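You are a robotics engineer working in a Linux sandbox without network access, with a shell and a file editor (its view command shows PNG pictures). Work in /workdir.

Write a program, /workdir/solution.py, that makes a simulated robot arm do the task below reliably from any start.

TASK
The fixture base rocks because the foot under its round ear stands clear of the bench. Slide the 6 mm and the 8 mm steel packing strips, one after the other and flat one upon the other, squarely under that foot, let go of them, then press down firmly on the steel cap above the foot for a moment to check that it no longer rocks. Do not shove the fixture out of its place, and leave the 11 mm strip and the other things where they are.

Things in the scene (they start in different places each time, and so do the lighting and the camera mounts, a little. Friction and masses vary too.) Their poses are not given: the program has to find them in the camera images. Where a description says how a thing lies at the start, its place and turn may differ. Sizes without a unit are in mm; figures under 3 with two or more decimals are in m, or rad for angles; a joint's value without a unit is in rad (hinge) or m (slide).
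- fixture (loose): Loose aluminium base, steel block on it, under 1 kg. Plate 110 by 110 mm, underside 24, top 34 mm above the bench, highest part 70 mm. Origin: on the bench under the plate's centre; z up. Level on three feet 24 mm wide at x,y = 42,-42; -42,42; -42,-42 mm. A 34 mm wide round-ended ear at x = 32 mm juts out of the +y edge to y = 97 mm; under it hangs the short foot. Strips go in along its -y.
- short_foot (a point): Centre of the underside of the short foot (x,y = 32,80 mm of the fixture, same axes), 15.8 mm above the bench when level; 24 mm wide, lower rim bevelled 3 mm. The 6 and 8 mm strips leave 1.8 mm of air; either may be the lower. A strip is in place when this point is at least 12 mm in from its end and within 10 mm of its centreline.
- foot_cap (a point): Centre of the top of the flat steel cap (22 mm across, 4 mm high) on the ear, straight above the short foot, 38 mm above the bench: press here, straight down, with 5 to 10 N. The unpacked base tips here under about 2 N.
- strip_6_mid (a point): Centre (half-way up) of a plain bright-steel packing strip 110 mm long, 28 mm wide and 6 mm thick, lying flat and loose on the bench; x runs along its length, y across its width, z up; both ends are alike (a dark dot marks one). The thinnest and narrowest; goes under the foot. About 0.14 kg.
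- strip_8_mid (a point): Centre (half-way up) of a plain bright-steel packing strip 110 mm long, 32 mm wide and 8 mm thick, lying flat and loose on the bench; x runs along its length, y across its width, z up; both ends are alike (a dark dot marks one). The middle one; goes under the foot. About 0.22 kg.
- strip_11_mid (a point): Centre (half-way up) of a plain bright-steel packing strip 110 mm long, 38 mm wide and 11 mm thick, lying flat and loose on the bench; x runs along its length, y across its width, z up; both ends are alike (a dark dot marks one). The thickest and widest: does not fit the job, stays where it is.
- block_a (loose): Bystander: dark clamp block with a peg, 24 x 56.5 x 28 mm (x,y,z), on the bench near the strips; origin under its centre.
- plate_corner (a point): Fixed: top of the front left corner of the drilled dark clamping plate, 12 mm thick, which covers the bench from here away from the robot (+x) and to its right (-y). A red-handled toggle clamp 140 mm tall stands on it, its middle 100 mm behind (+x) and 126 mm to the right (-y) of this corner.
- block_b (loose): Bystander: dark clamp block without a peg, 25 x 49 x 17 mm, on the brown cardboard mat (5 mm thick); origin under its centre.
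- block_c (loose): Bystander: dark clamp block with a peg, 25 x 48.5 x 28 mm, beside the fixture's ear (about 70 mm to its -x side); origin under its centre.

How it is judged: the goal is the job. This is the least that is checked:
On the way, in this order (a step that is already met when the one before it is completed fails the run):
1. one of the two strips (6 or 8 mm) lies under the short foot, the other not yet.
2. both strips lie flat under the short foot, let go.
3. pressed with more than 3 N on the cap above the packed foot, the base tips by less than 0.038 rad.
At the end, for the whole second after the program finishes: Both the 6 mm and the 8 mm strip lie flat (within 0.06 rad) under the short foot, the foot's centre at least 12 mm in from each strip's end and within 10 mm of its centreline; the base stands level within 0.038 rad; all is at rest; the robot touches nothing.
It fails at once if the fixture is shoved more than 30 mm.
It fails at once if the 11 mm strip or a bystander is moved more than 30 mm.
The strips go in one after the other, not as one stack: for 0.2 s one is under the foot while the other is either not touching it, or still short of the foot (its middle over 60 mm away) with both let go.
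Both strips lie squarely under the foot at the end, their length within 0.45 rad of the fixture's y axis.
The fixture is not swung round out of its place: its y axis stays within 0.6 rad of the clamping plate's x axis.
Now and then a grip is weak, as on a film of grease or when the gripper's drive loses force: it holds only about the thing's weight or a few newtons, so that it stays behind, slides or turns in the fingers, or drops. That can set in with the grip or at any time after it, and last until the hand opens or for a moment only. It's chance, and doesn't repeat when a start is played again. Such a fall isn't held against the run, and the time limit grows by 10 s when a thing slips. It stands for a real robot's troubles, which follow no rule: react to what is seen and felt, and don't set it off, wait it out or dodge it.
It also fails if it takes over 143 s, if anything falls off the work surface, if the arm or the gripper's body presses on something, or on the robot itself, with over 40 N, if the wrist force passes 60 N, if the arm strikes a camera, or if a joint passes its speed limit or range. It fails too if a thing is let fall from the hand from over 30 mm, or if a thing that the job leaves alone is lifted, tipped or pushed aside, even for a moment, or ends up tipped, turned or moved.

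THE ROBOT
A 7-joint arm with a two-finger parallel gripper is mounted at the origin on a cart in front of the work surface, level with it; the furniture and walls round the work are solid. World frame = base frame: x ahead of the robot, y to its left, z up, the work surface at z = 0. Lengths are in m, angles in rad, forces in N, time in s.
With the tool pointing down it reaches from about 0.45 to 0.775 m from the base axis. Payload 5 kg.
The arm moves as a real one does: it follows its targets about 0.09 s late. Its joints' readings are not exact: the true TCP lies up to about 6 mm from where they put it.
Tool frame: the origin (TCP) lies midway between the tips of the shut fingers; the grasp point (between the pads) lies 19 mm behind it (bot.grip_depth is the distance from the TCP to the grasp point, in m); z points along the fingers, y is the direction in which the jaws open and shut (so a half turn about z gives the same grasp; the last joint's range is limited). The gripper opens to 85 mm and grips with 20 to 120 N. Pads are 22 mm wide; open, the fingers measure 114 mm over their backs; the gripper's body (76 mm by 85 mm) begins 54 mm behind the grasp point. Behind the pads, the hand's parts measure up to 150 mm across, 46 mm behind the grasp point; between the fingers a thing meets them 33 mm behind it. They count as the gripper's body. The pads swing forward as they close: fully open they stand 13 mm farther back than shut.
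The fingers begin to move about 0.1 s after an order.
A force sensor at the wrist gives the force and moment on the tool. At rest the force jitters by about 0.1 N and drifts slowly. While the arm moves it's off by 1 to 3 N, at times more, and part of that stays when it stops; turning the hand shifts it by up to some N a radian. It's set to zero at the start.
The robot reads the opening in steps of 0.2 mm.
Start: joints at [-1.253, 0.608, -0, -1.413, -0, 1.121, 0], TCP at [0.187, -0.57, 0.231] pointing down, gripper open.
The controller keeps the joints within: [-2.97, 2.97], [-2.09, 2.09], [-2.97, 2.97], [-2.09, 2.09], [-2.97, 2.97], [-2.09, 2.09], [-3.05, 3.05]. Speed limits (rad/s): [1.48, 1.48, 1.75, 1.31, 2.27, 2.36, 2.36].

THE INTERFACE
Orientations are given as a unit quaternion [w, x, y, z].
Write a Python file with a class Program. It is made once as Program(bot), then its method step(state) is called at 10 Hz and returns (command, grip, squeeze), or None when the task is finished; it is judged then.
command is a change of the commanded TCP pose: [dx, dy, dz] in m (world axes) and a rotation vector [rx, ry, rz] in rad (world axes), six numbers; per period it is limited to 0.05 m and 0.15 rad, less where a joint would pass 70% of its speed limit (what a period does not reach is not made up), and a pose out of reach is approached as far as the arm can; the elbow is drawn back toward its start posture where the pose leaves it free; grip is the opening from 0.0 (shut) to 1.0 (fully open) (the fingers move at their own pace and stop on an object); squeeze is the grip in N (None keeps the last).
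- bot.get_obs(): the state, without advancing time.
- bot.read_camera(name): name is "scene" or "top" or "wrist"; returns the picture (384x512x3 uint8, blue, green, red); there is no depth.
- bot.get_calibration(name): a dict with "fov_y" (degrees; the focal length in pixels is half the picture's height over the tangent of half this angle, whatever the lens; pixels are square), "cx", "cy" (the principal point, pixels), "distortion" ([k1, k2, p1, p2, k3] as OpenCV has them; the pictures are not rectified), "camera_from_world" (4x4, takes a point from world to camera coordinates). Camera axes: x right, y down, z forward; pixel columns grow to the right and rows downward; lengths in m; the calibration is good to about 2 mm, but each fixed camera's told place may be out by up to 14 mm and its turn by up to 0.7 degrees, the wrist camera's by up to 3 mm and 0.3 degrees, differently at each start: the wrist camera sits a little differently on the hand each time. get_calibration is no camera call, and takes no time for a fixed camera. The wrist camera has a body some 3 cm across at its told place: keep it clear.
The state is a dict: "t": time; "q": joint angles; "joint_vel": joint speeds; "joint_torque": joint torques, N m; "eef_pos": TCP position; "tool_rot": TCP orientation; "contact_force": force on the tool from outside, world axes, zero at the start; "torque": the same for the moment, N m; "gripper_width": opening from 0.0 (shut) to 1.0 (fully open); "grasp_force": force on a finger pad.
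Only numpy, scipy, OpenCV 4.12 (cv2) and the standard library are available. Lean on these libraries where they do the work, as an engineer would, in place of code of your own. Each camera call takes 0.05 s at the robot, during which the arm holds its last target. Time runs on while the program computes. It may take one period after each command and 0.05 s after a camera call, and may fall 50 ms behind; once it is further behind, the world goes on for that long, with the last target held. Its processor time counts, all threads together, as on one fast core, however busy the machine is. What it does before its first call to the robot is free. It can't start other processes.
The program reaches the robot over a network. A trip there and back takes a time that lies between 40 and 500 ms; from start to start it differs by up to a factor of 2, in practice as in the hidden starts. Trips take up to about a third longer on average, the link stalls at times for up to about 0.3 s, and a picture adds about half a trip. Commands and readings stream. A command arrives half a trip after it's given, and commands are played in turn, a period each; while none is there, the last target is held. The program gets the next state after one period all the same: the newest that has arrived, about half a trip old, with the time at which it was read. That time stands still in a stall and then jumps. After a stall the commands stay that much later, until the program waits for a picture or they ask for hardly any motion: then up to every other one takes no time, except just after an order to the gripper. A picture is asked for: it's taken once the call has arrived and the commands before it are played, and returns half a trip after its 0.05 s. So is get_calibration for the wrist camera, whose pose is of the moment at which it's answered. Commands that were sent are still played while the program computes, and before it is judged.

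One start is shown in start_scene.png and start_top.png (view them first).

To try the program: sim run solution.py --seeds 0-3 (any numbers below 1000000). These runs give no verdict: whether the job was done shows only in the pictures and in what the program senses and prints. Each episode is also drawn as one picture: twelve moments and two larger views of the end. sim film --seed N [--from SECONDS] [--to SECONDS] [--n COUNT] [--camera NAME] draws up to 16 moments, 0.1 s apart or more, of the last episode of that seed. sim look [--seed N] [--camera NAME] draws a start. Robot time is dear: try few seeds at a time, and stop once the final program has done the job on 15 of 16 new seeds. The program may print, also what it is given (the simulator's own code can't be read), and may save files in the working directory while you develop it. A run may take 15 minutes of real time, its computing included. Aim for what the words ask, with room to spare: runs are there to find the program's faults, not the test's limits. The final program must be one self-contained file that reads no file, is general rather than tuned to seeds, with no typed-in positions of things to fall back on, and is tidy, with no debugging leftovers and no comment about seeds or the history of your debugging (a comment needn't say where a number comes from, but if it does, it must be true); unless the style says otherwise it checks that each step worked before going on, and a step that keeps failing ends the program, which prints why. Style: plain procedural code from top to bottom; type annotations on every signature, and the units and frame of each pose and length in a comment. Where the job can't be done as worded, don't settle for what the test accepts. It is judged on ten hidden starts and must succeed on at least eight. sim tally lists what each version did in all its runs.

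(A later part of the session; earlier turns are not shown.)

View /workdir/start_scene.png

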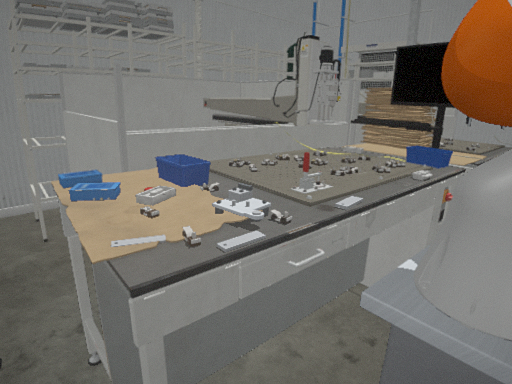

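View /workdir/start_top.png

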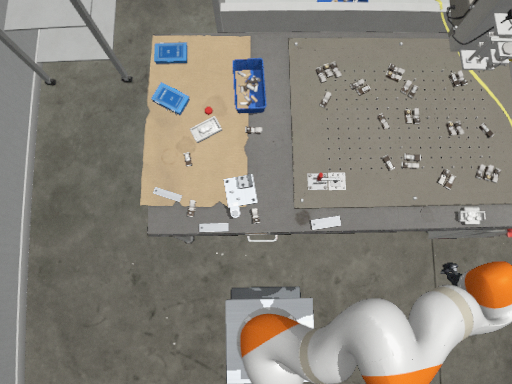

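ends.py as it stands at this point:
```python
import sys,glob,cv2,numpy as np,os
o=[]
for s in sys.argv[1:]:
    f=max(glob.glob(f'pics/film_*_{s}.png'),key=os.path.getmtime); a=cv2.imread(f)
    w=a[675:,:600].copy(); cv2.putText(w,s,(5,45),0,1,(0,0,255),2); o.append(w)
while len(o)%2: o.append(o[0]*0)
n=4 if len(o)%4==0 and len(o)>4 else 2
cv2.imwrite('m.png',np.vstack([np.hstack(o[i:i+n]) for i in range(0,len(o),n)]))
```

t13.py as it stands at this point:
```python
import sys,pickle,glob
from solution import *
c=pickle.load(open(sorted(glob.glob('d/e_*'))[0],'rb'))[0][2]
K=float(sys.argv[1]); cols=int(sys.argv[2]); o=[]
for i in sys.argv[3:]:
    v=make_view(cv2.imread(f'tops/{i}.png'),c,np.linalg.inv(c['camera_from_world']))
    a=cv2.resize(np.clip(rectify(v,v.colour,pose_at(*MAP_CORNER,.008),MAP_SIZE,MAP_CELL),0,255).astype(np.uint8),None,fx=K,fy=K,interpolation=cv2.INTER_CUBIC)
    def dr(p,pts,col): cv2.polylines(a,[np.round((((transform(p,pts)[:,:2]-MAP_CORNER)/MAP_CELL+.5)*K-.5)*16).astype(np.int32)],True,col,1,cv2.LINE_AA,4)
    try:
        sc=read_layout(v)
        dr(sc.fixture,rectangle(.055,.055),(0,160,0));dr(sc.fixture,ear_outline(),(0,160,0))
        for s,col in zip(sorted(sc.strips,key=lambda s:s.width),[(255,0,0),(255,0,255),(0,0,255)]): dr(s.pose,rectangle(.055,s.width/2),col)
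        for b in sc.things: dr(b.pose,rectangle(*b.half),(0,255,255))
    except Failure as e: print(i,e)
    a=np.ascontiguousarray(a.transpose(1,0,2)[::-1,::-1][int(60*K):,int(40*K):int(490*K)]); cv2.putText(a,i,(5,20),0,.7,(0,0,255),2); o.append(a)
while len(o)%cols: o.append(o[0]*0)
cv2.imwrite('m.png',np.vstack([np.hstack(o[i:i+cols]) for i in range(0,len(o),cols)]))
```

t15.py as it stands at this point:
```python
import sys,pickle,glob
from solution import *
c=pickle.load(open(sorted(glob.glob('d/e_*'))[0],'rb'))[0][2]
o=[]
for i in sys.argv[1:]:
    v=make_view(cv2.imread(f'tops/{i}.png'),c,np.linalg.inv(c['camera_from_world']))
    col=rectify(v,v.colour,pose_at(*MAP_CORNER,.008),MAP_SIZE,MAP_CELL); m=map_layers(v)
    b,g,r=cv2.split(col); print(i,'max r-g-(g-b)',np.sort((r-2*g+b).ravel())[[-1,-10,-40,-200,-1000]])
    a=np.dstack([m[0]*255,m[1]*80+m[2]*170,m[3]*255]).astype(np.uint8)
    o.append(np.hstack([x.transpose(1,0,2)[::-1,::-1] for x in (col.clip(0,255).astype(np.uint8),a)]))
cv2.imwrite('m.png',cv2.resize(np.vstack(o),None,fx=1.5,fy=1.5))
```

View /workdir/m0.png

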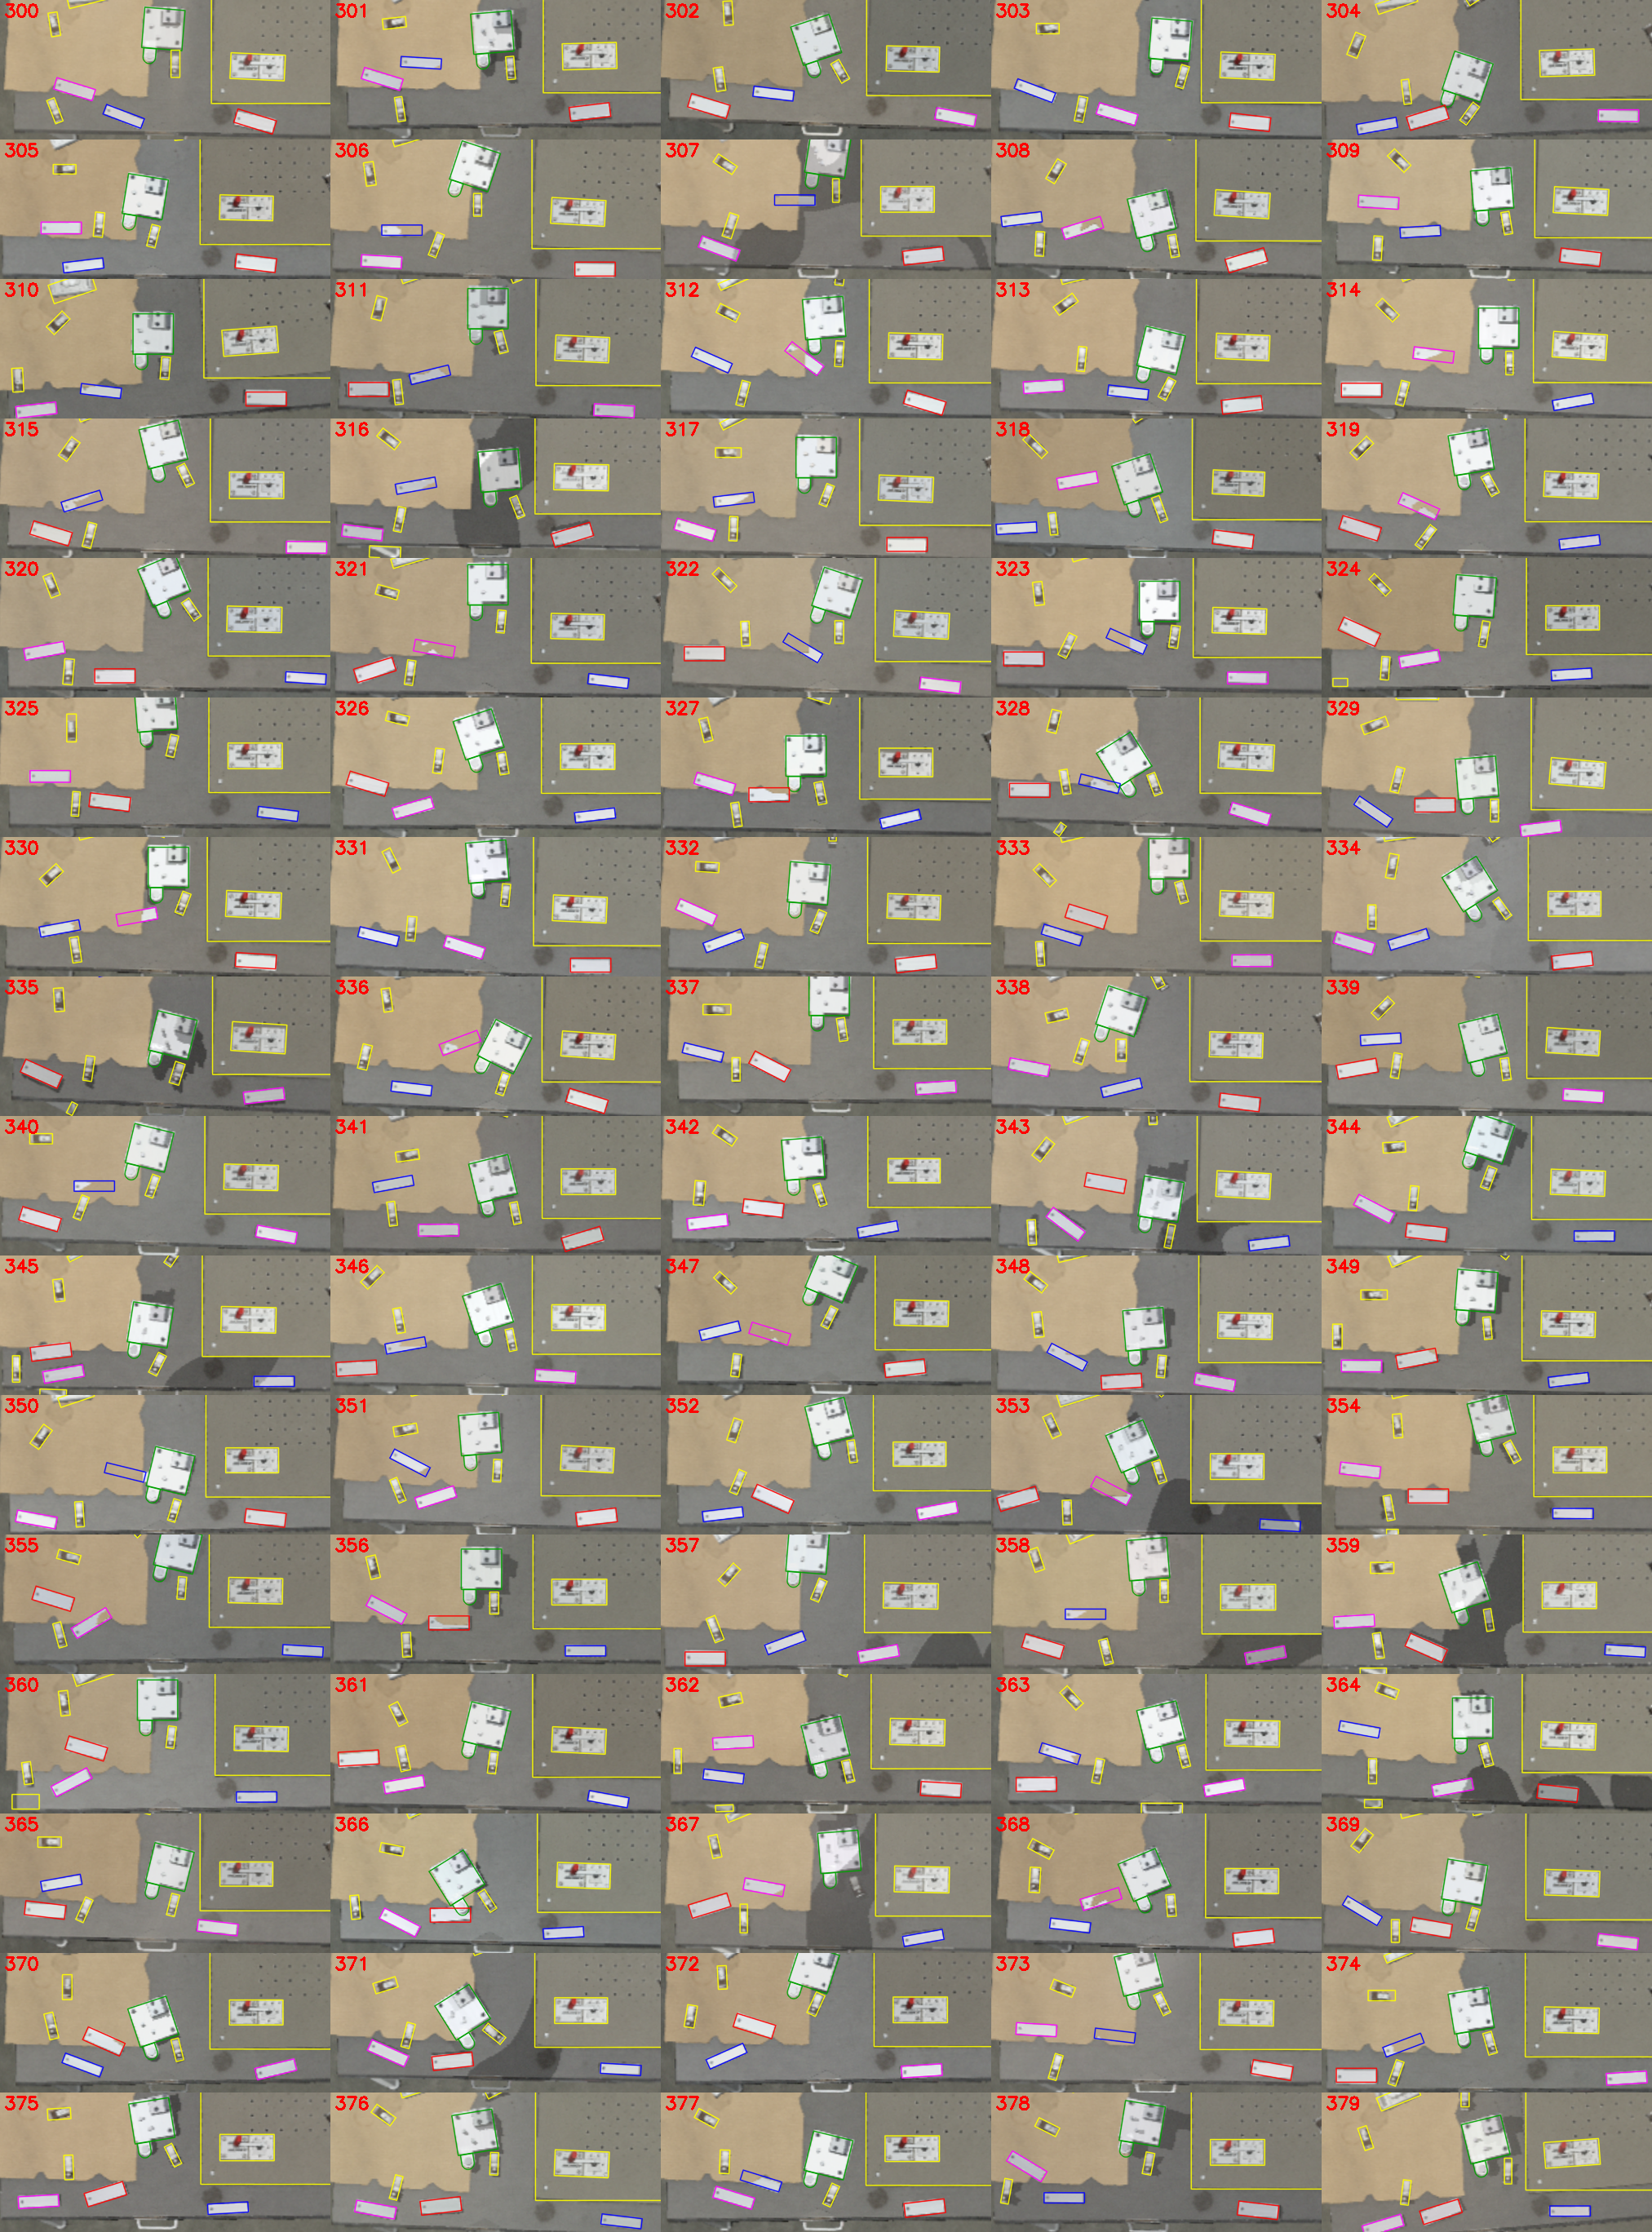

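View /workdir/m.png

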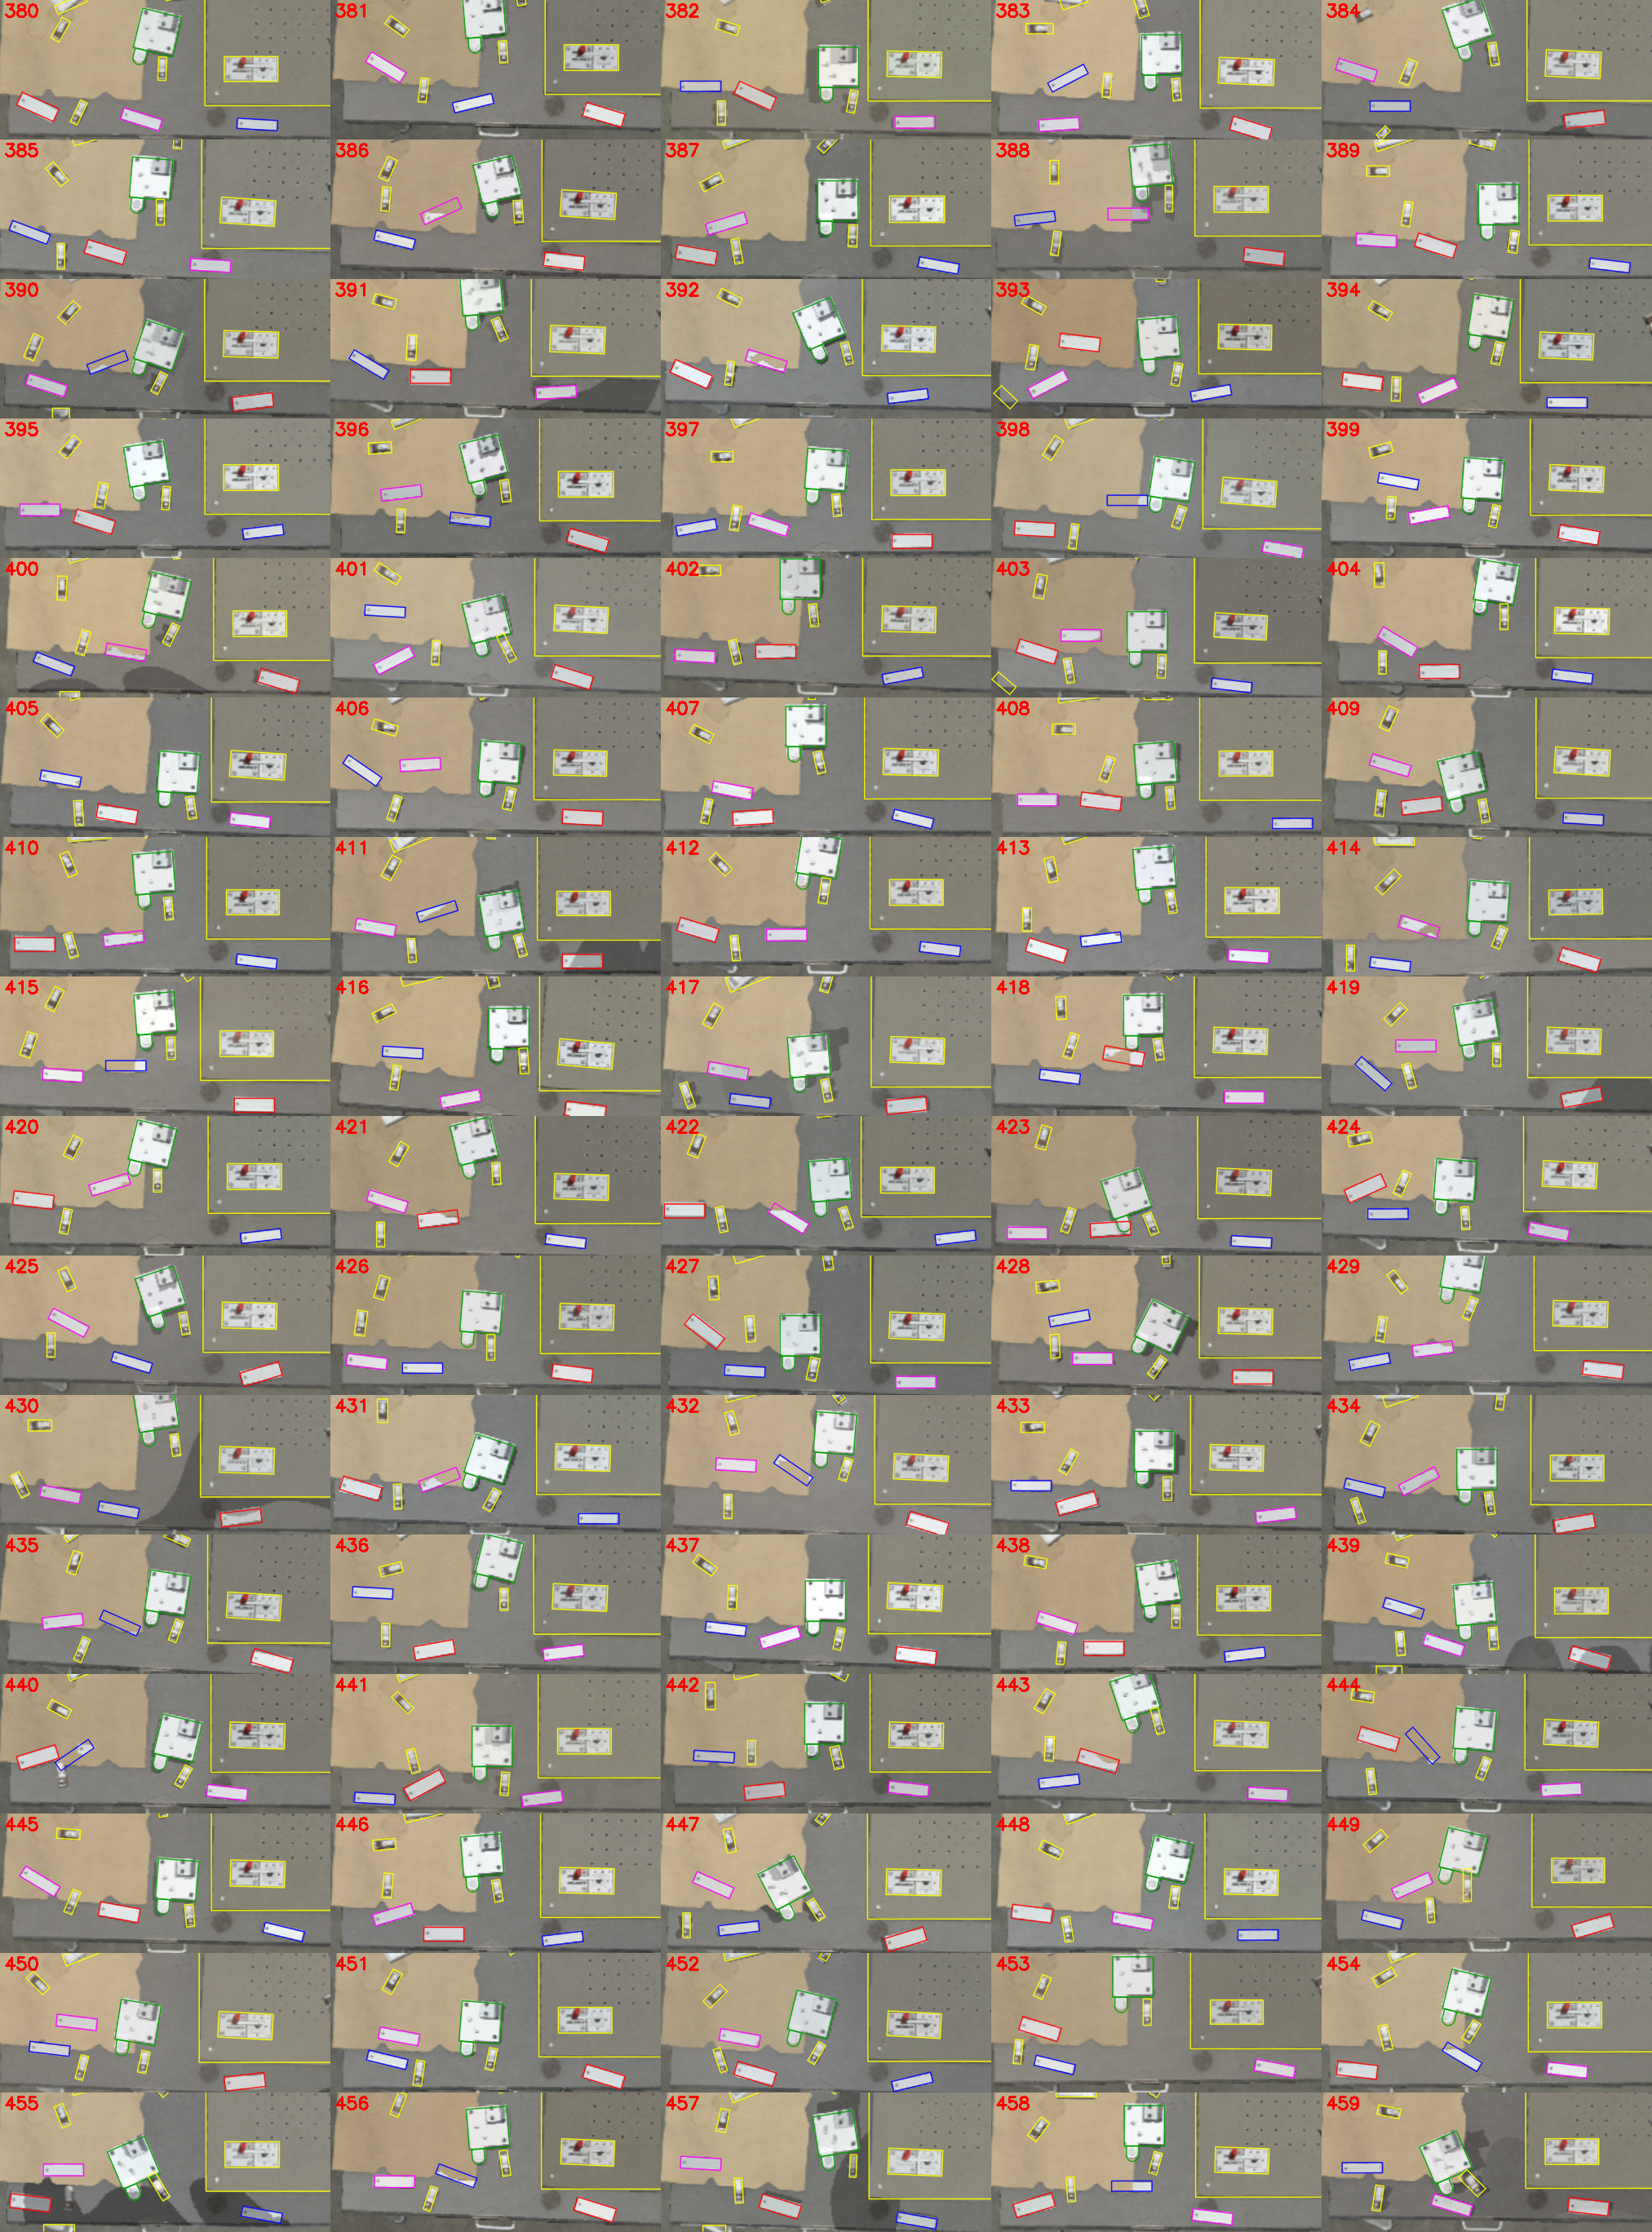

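```bash
cd /workdir && awk 'length>120{print FNR}' solution.py; sim run solution.py --seeds 500-503 | grep -v drawn; sim run solution.py --seeds 504-507 | grep -v drawn;  python3 ends.py $(seq 500 507)
```

View /workdir/m.png

```text
seed 500: ran (89.84 s, 1.23 s of it while the program computed)
  peaks (forces smoothed over 0.04 s; joint_speed as a share of its limit): {'wrist_N': 19.0, 'joint_speed': 0.67}
  printed:
    pressed with 6.9 N: the cap gave 1.6 mm and then stood firm
    done: both strips lie under the foot
seed 501: ran (95.58 s, 1.25 s of it while the program computed)
  peaks (forces smoothed over 0.04 s; joint_speed as a share of its limit): {'wrist_N': 16.49, 'joint_speed': 0.65}
  printed:
    pressed with 6.5 N: the cap gave 1.6 mm and then stood firm
    done: both strips lie under the foot
seed 502: ran (106.01 s, 1.07 s of it while the program computed)
  peaks (forces smoothed over 0.04 s; joint_speed as a share of its limit): {'wrist_N': 12.47, 'joint_speed': 0.57}
  printed:
    pressed with 6.3 N: the cap gave 1.6 mm and then stood firm
    done: both strips lie under the foot
seed 503: ran (103.49 s, 1.48 s of it while the program computed)
  peaks (forces smoothed over 0.04 s; joint_speed as a share of its limit): {'wrist_N': 20.37, 'joint_speed': 0.7}
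  printed:
    pressed with 6.4 N: the cap gave 1.7 mm and then stood firm
    done: both strips lie under the foot
4 run
seed 504: ran (93.33 s, 0.89 s of it while the program computed)
  peaks (forces smoothed over 0.04 s; joint_speed as a share of its limit): {'wrist_N': 18.15, 'joint_speed': 0.59}
  printed:
    20 s: the strip dropped from the fingers
    pressed with 7.2 N: the cap gave 1.7 mm and then stood firm
    done: both strips lie under the foot
seed 505: ran (89.76 s, 0.81 s of it while the program computed)
  peaks (forces smoothed over 0.04 s; joint_speed as a share of its limit): {'wrist_N': 15.82, 'joint_speed': 0.7}
  printed:
    pressed with 7.0 N: the cap gave 1.7 mm and then stood firm
    done: both strips lie under the foot
seed 506: ran (79.76 s, 0.69 s of it while the program computed)
  peaks (forces smoothed over 0.04 s; joint_speed as a share of its limit): {'wrist_N': 16.18, 'joint_speed': 0.43}
  printed:
    pressed with 6.8 N: the cap gave 1.7 mm and then stood firm
    done: both strips lie under the foot
seed 507: ran (100.34 s, 1.89 s of it while the program computed)
  peaks (forces smoothed over 0.04 s; joint_speed as a share of its limit): {'wrist_N': 16.82, 'joint_speed': 0.52}
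  printed:
    55 s: the strip is not firm in the fingers
    pressed with 6.5 N: the cap gave 1.7 mm and then stood firm
    done: both strips lie under the foot
4 run
```

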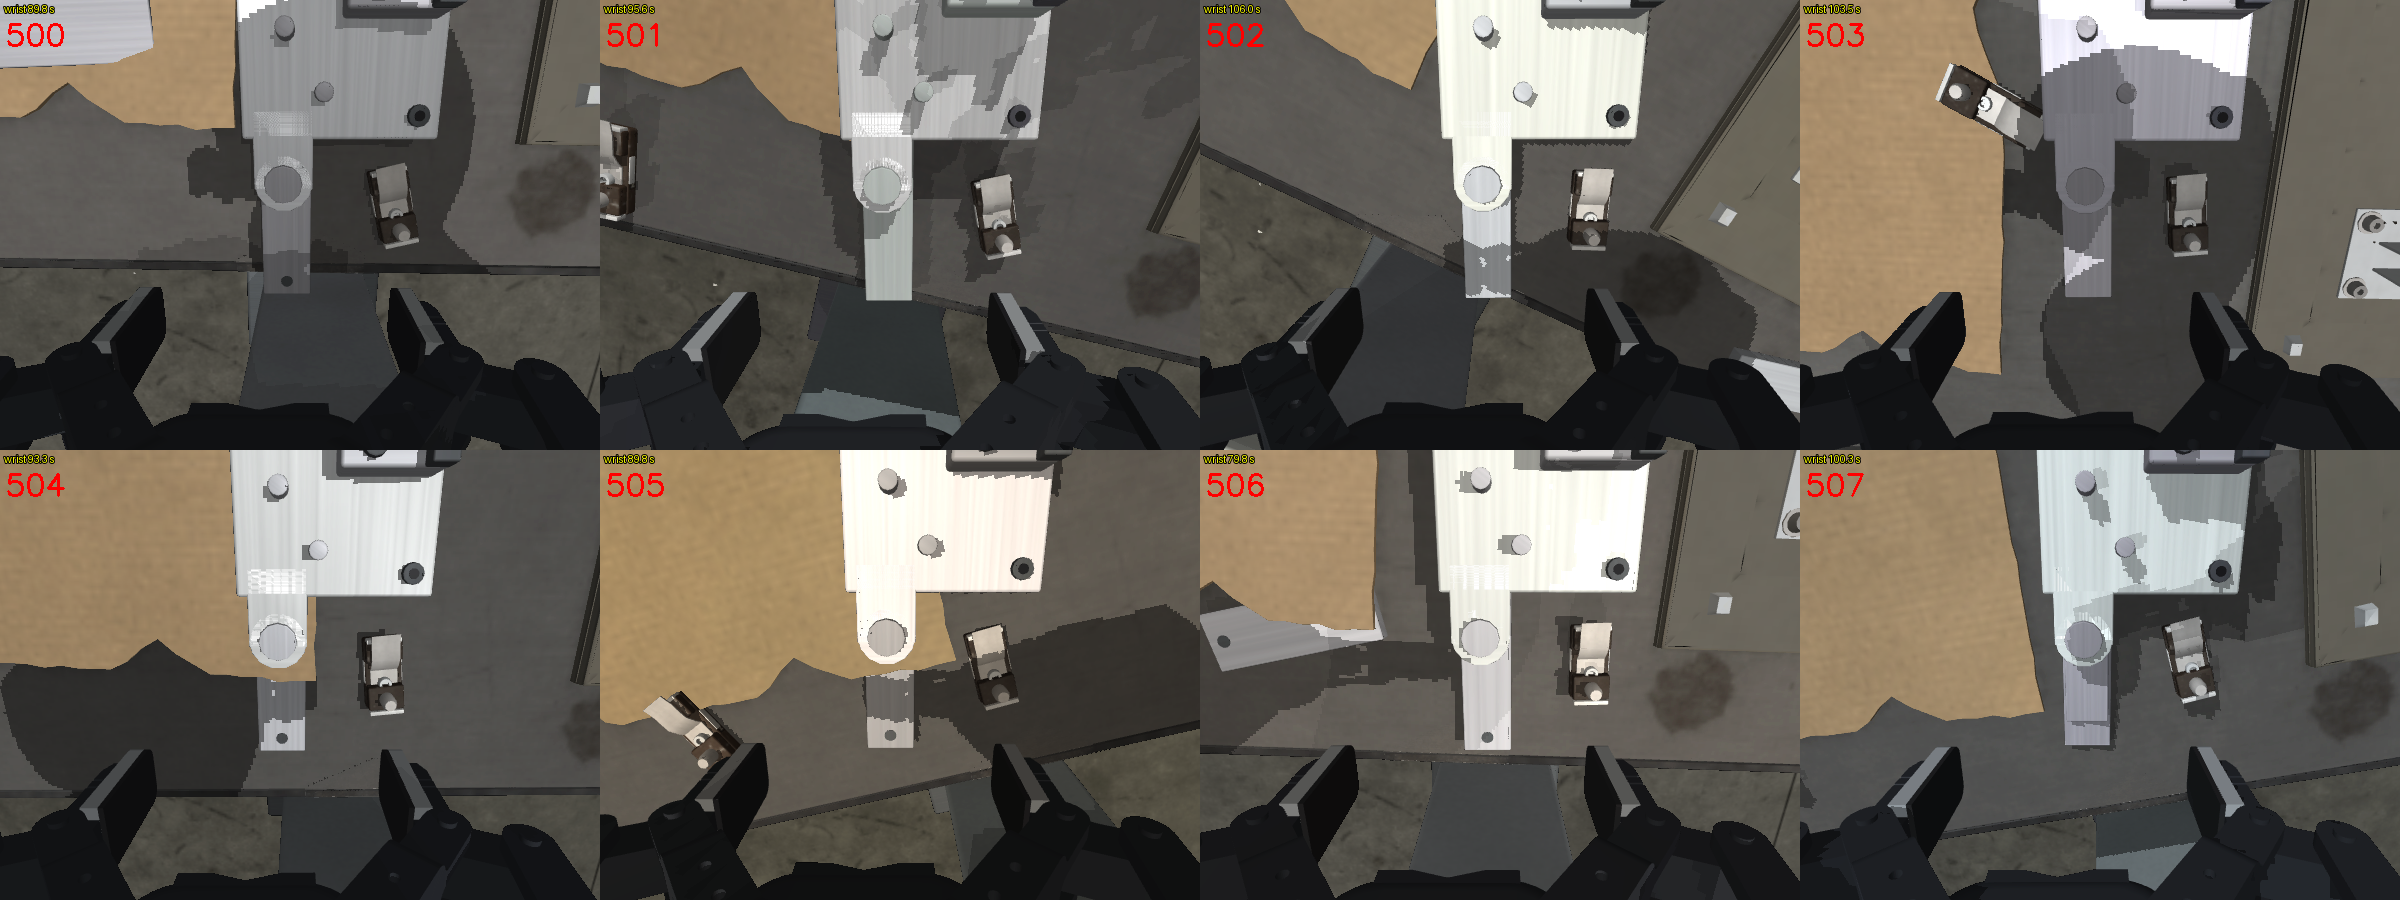

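```bash
cd /workdir && sim run solution.py --seeds 508-511 | grep -v drawn; sim run solution.py --seeds 512-515 | grep -v drawn;  python3 ends.py $(seq 508 515); sim tally | tail -5
```

View /workdir/m.png

```text
seed 508: ran (78.71 s, 0.9 s of it while the program computed)
  peaks (forces smoothed over 0.04 s; joint_speed as a share of its limit): {'wrist_N': 19.7, 'joint_speed': 0.69}
  printed:
    pressed with 6.0 N: the cap gave 1.6 mm and then stood firm
    done: both strips lie under the foot
seed 509: ran (83.99 s, 0.76 s of it while the program computed)
  peaks (forces smoothed over 0.04 s; joint_speed as a share of its limit): {'wrist_N': 14.21, 'joint_speed': 0.68}
  printed:
    pressed with 6.3 N: the cap gave 1.7 mm and then stood firm
    done: both strips lie under the foot
seed 510: stopped at 26.88 s: the force at the wrist passed 60 N (26.88 s, 1.03 s of it while the program computed)
  peaks (forces smoothed over 0.04 s; joint_speed as a share of its limit): {'wrist_N': 71.61, 'joint_speed': 0.45}
seed 511: ran (91.57 s, 0.83 s of it while the program computed)
  peaks (forces smoothed over 0.04 s; joint_speed as a share of its limit): {'wrist_N': 14.87, 'joint_speed': 0.68}
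  printed:
    pressed with 6.2 N: the cap gave 1.7 mm and then stood firm
    done: both strips lie under the foot
4 run
seed 512: ran (89.62 s, 1.73 s of it while the program computed)
  peaks (forces smoothed over 0.04 s; joint_speed as a share of its limit): {'wrist_N': 12.62, 'joint_speed': 0.68}
  printed:
    17 s: the fingers closed to 27 mm with 10 N
    pressed with 6.2 N: the cap gave 1.6 mm and then stood firm
    done: both strips lie under the foot
seed 513: ran (86.08 s, 0.81 s of it while the program computed)
  peaks (forces smoothed over 0.04 s; joint_speed as a share of its limit): {'wrist_N': 20.06, 'joint_speed': 0.68}
  printed:
    pressed with 6.8 N: the cap gave 1.7 mm and then stood firm
    done: both strips lie under the foot
seed 514: ran (135.62 s, 2.24 s of it while the program computed)
  peaks (forces smoothed over 0.04 s; joint_speed as a share of its limit): {'wrist_N': 19.7, 'joint_speed': 0.69}
  printed:
    29 s: the strip dropped from the fingers
    42 s: the strip dropped from the fingers
    pressed with 6.7 N: the cap gave 1.7 mm and then stood firm
    done: both strips lie under the foot
seed 515: ran (79.98 s, 1.28 s of it while the program computed)
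  peaks (forces smoothed over 0.04 s; joint_speed as a share of its limit): {'wrist_N': 15.88, 'joint_speed': 0.46}
  printed:
    pressed with 6.0 N: the cap gave 1.6 mm and then stood firm
    done: both strips lie under the foot
4 run
version 18, inj_0.py: 1 runs, on seeds 0; peak wrist force 17 N, highest fall 0 mm, largest shift of a thing to be left alone 0 mm
version 19, solution.py: 16 runs, on seeds 200-215; peak wrist force 24 N, highest fall 2 mm, largest shift of a thing to be left alone 0 mm
version 20, dbg.py: 3 runs, on seeds 207,214-215; peak wrist force 21 N, highest fall 0 mm, largest shift of a thing to be left alone 0 mm
version 21, solution.py: 4 runs, on seeds 220-223; peak wrist force 21 N, highest fall 0 mm, largest shift of a thing to be left alone 0 mm
version 22, solution.py as it stands: 16 runs, on seeds 500-515; peak wrist force 72 N, highest fall 21 mm, largest shift of a thing to be left alone 0 mm
```

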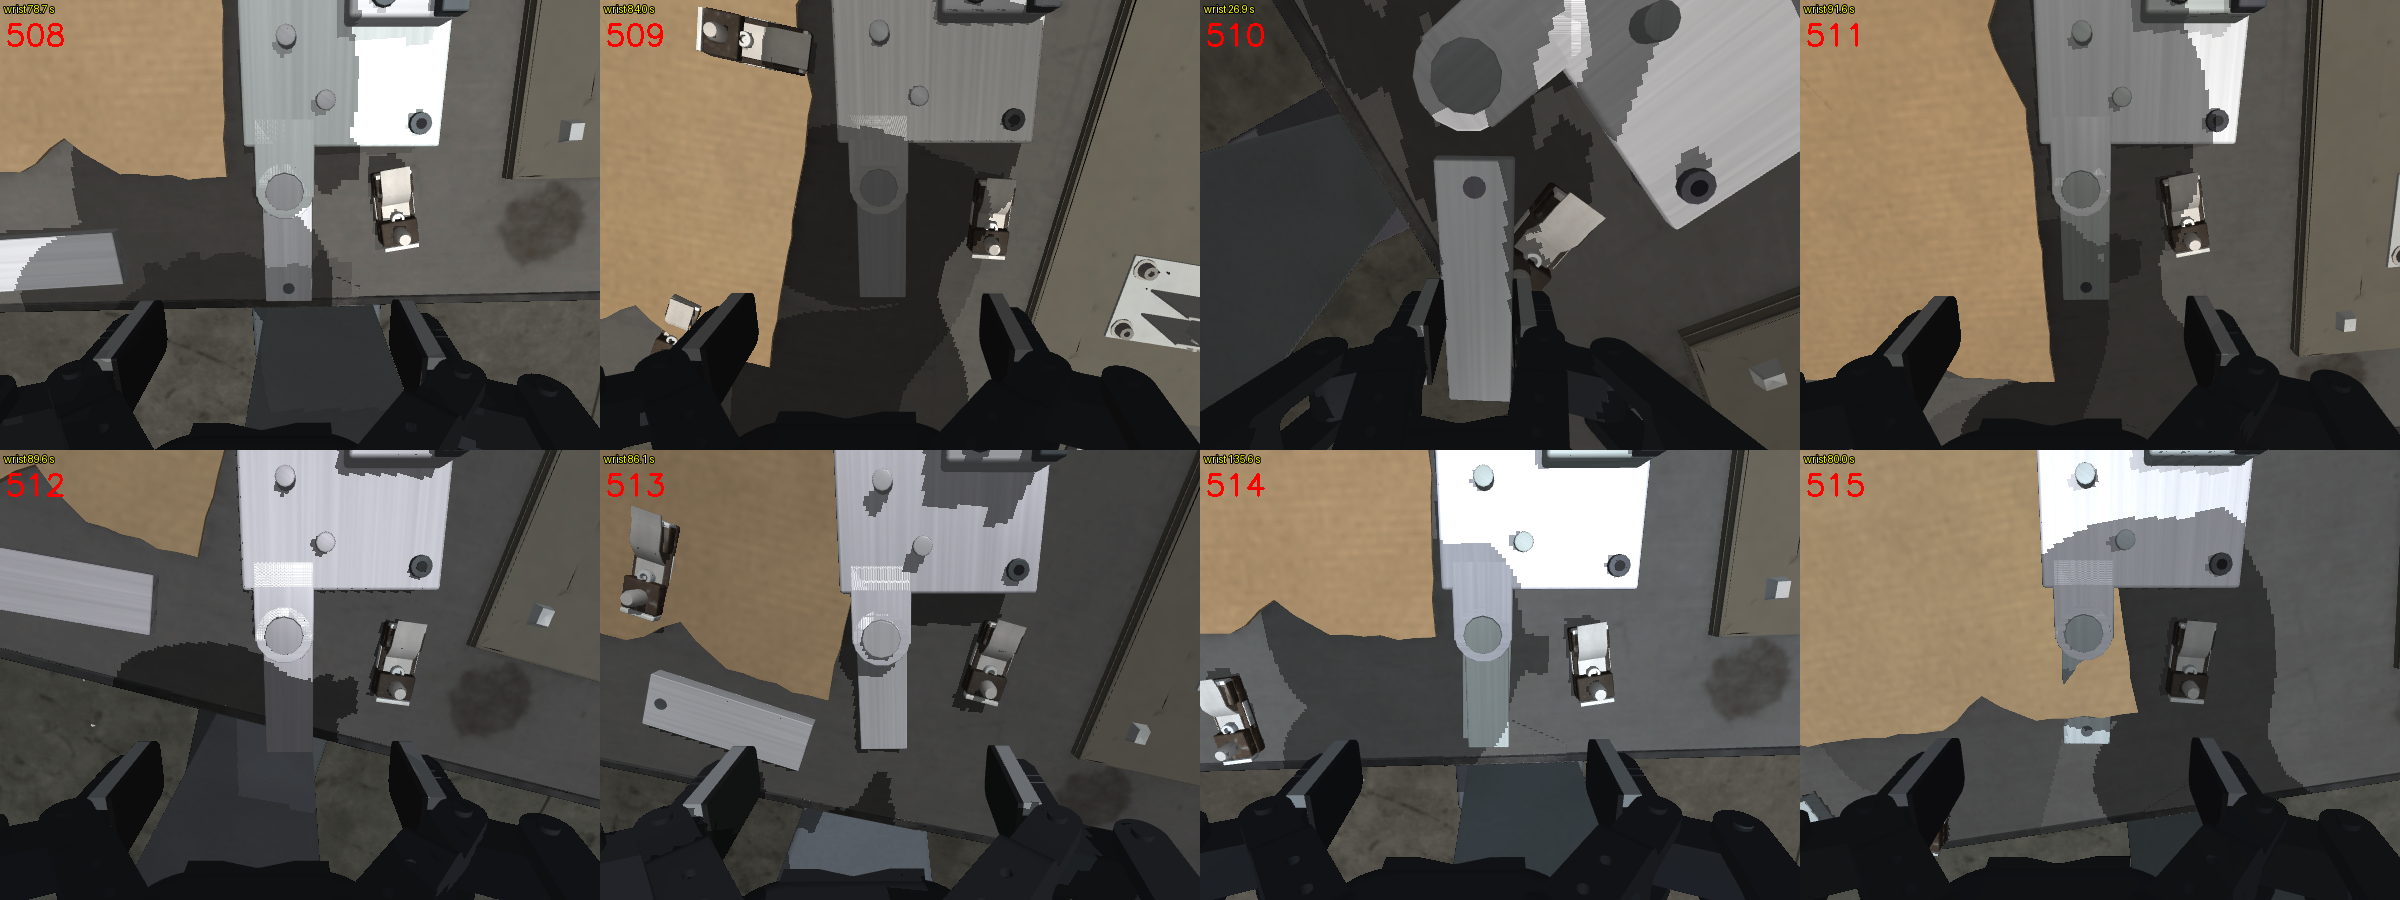

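```bash
cd /workdir && f=$(sim look --seed 510 --camera top | sed 's/picture: //'); cp $f tops/510.png; python3 t13.py 2.5 1 510 367; cp m.png m0.png; python3 t15.py 510 367 455
```

View /workdir/m0.png

View /workdir/m.png

```text
510 max r-g-(g-b) [114.807465 110.72533  108.06877   66.61993   25.666412]
367 max r-g-(g-b) [116.61425  111.08133  108.30672   62.638153  11.391602]
455 max r-g-(g-b) [136.91304   133.38583   131.39743    59.766815    3.5579796]
```

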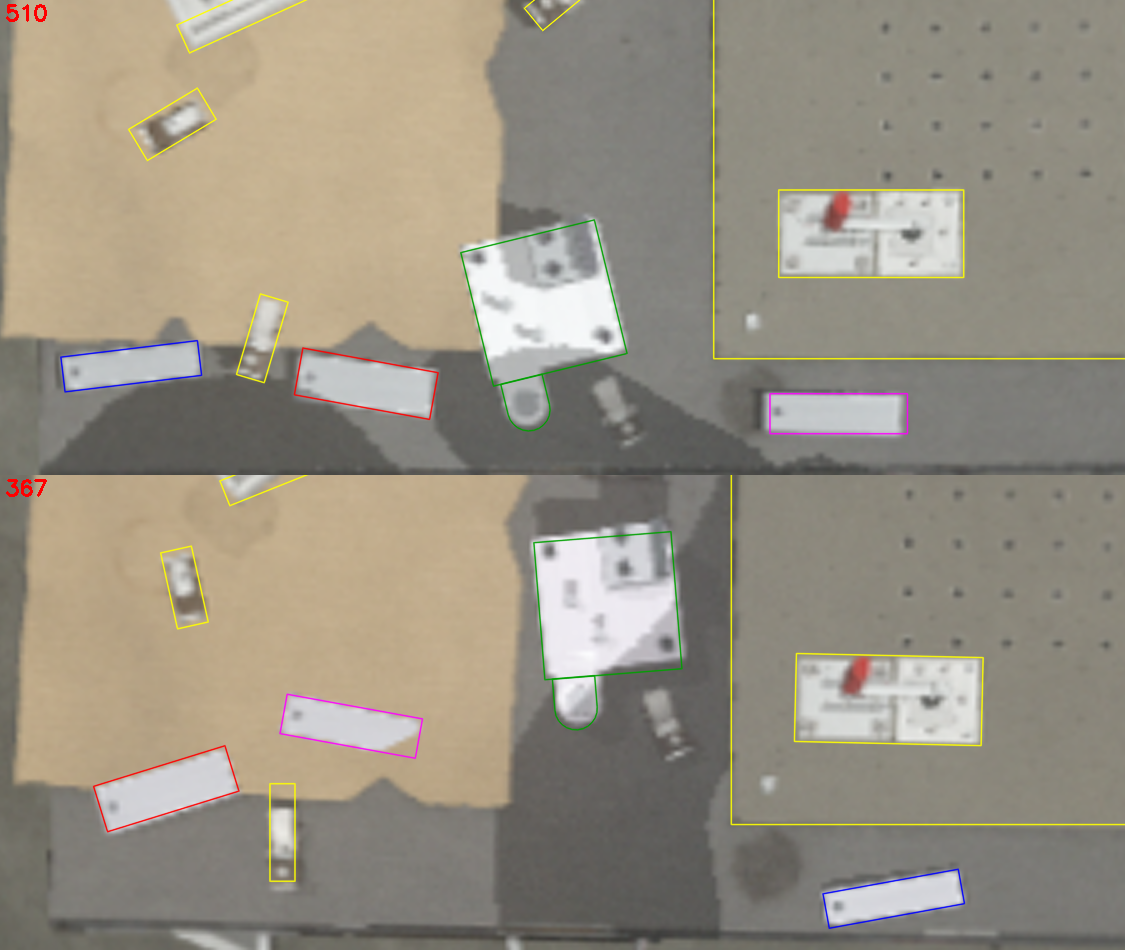

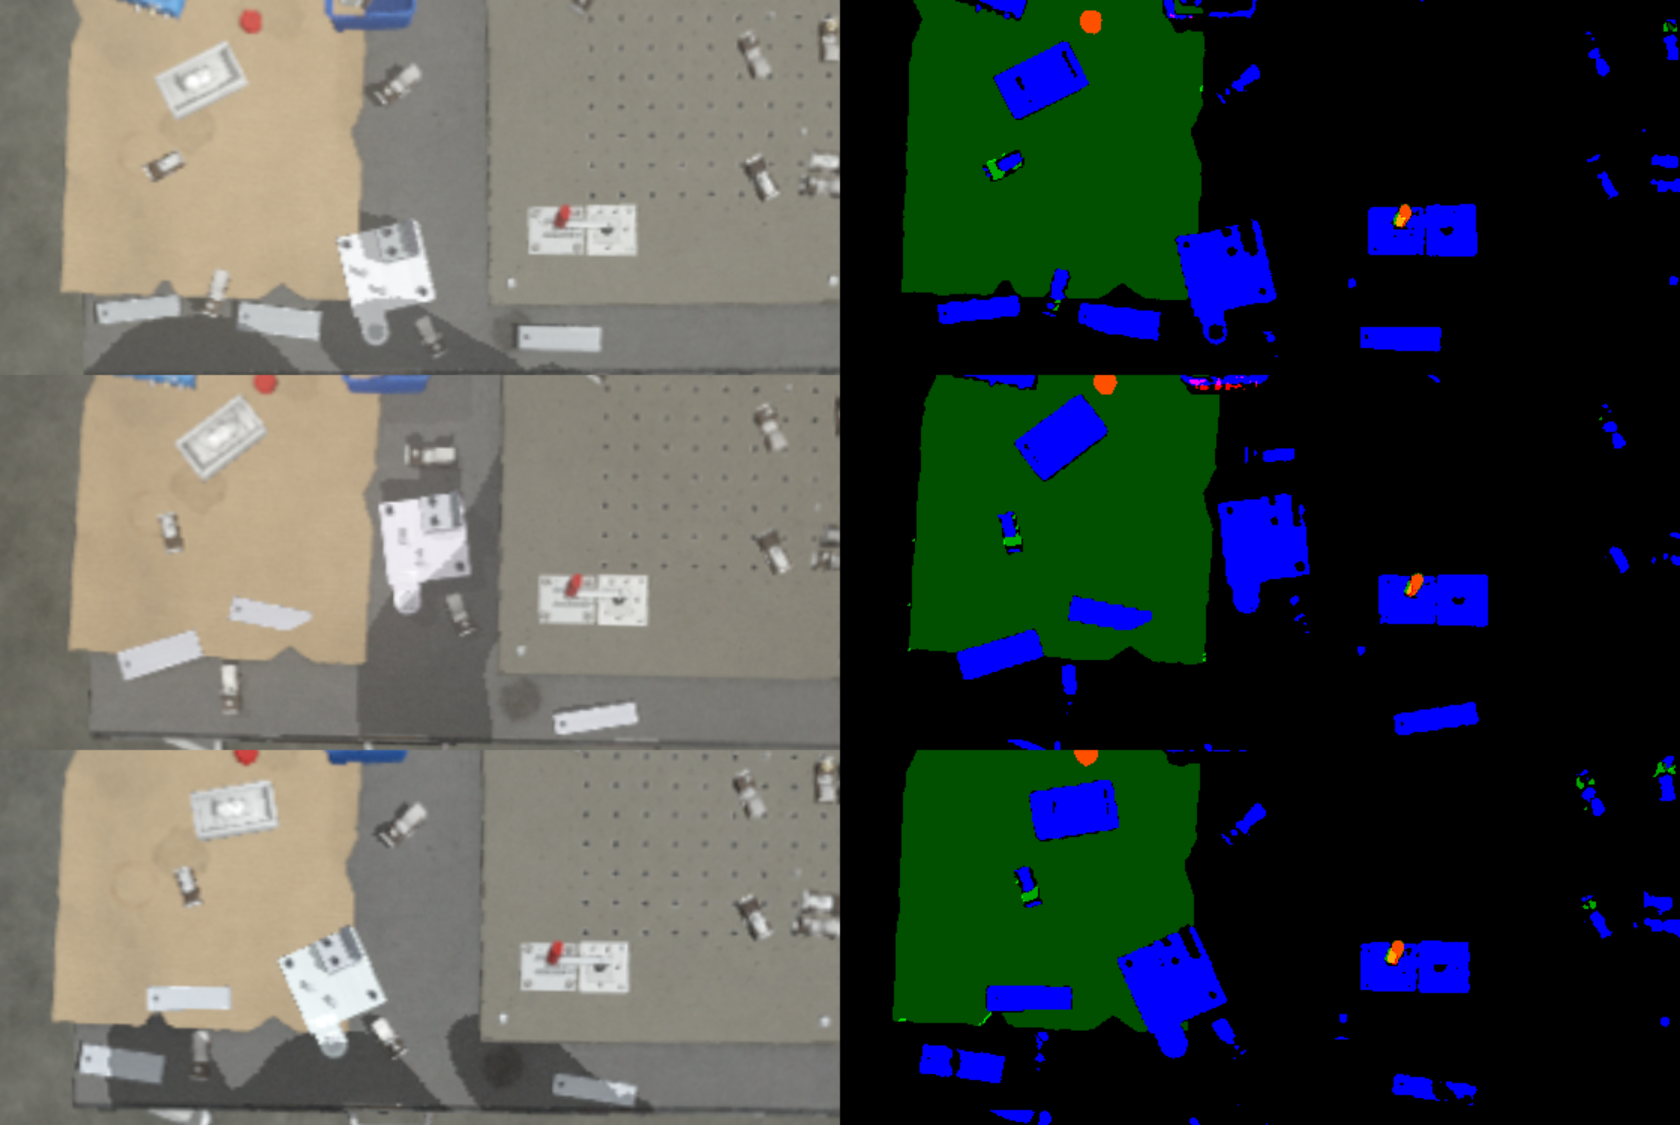

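```bash
cd /workdir && grep -n -i "seed\|debug\|pickle\|open(\|todo" solution.py; grep -n "^import\|^from" solution.py; rm -f inj_*.py dbg.py old_solution.py; sim tally | tail -1
```

```text
13:from dataclasses import dataclass, field
14:from itertools import permutations, product
15:from typing import Any, Callable, Generator, Optional
17:import cv2
18:import numpy as np
19:from scipy.optimize import least_squares
20:from scipy.spatial.transform import Rotation
version 22, solution.py as it stands: 16 runs, on seeds 500-515; peak wrist force 72 N, highest fall 21 mm, largest shift of a thing to be left alone 0 mm
```

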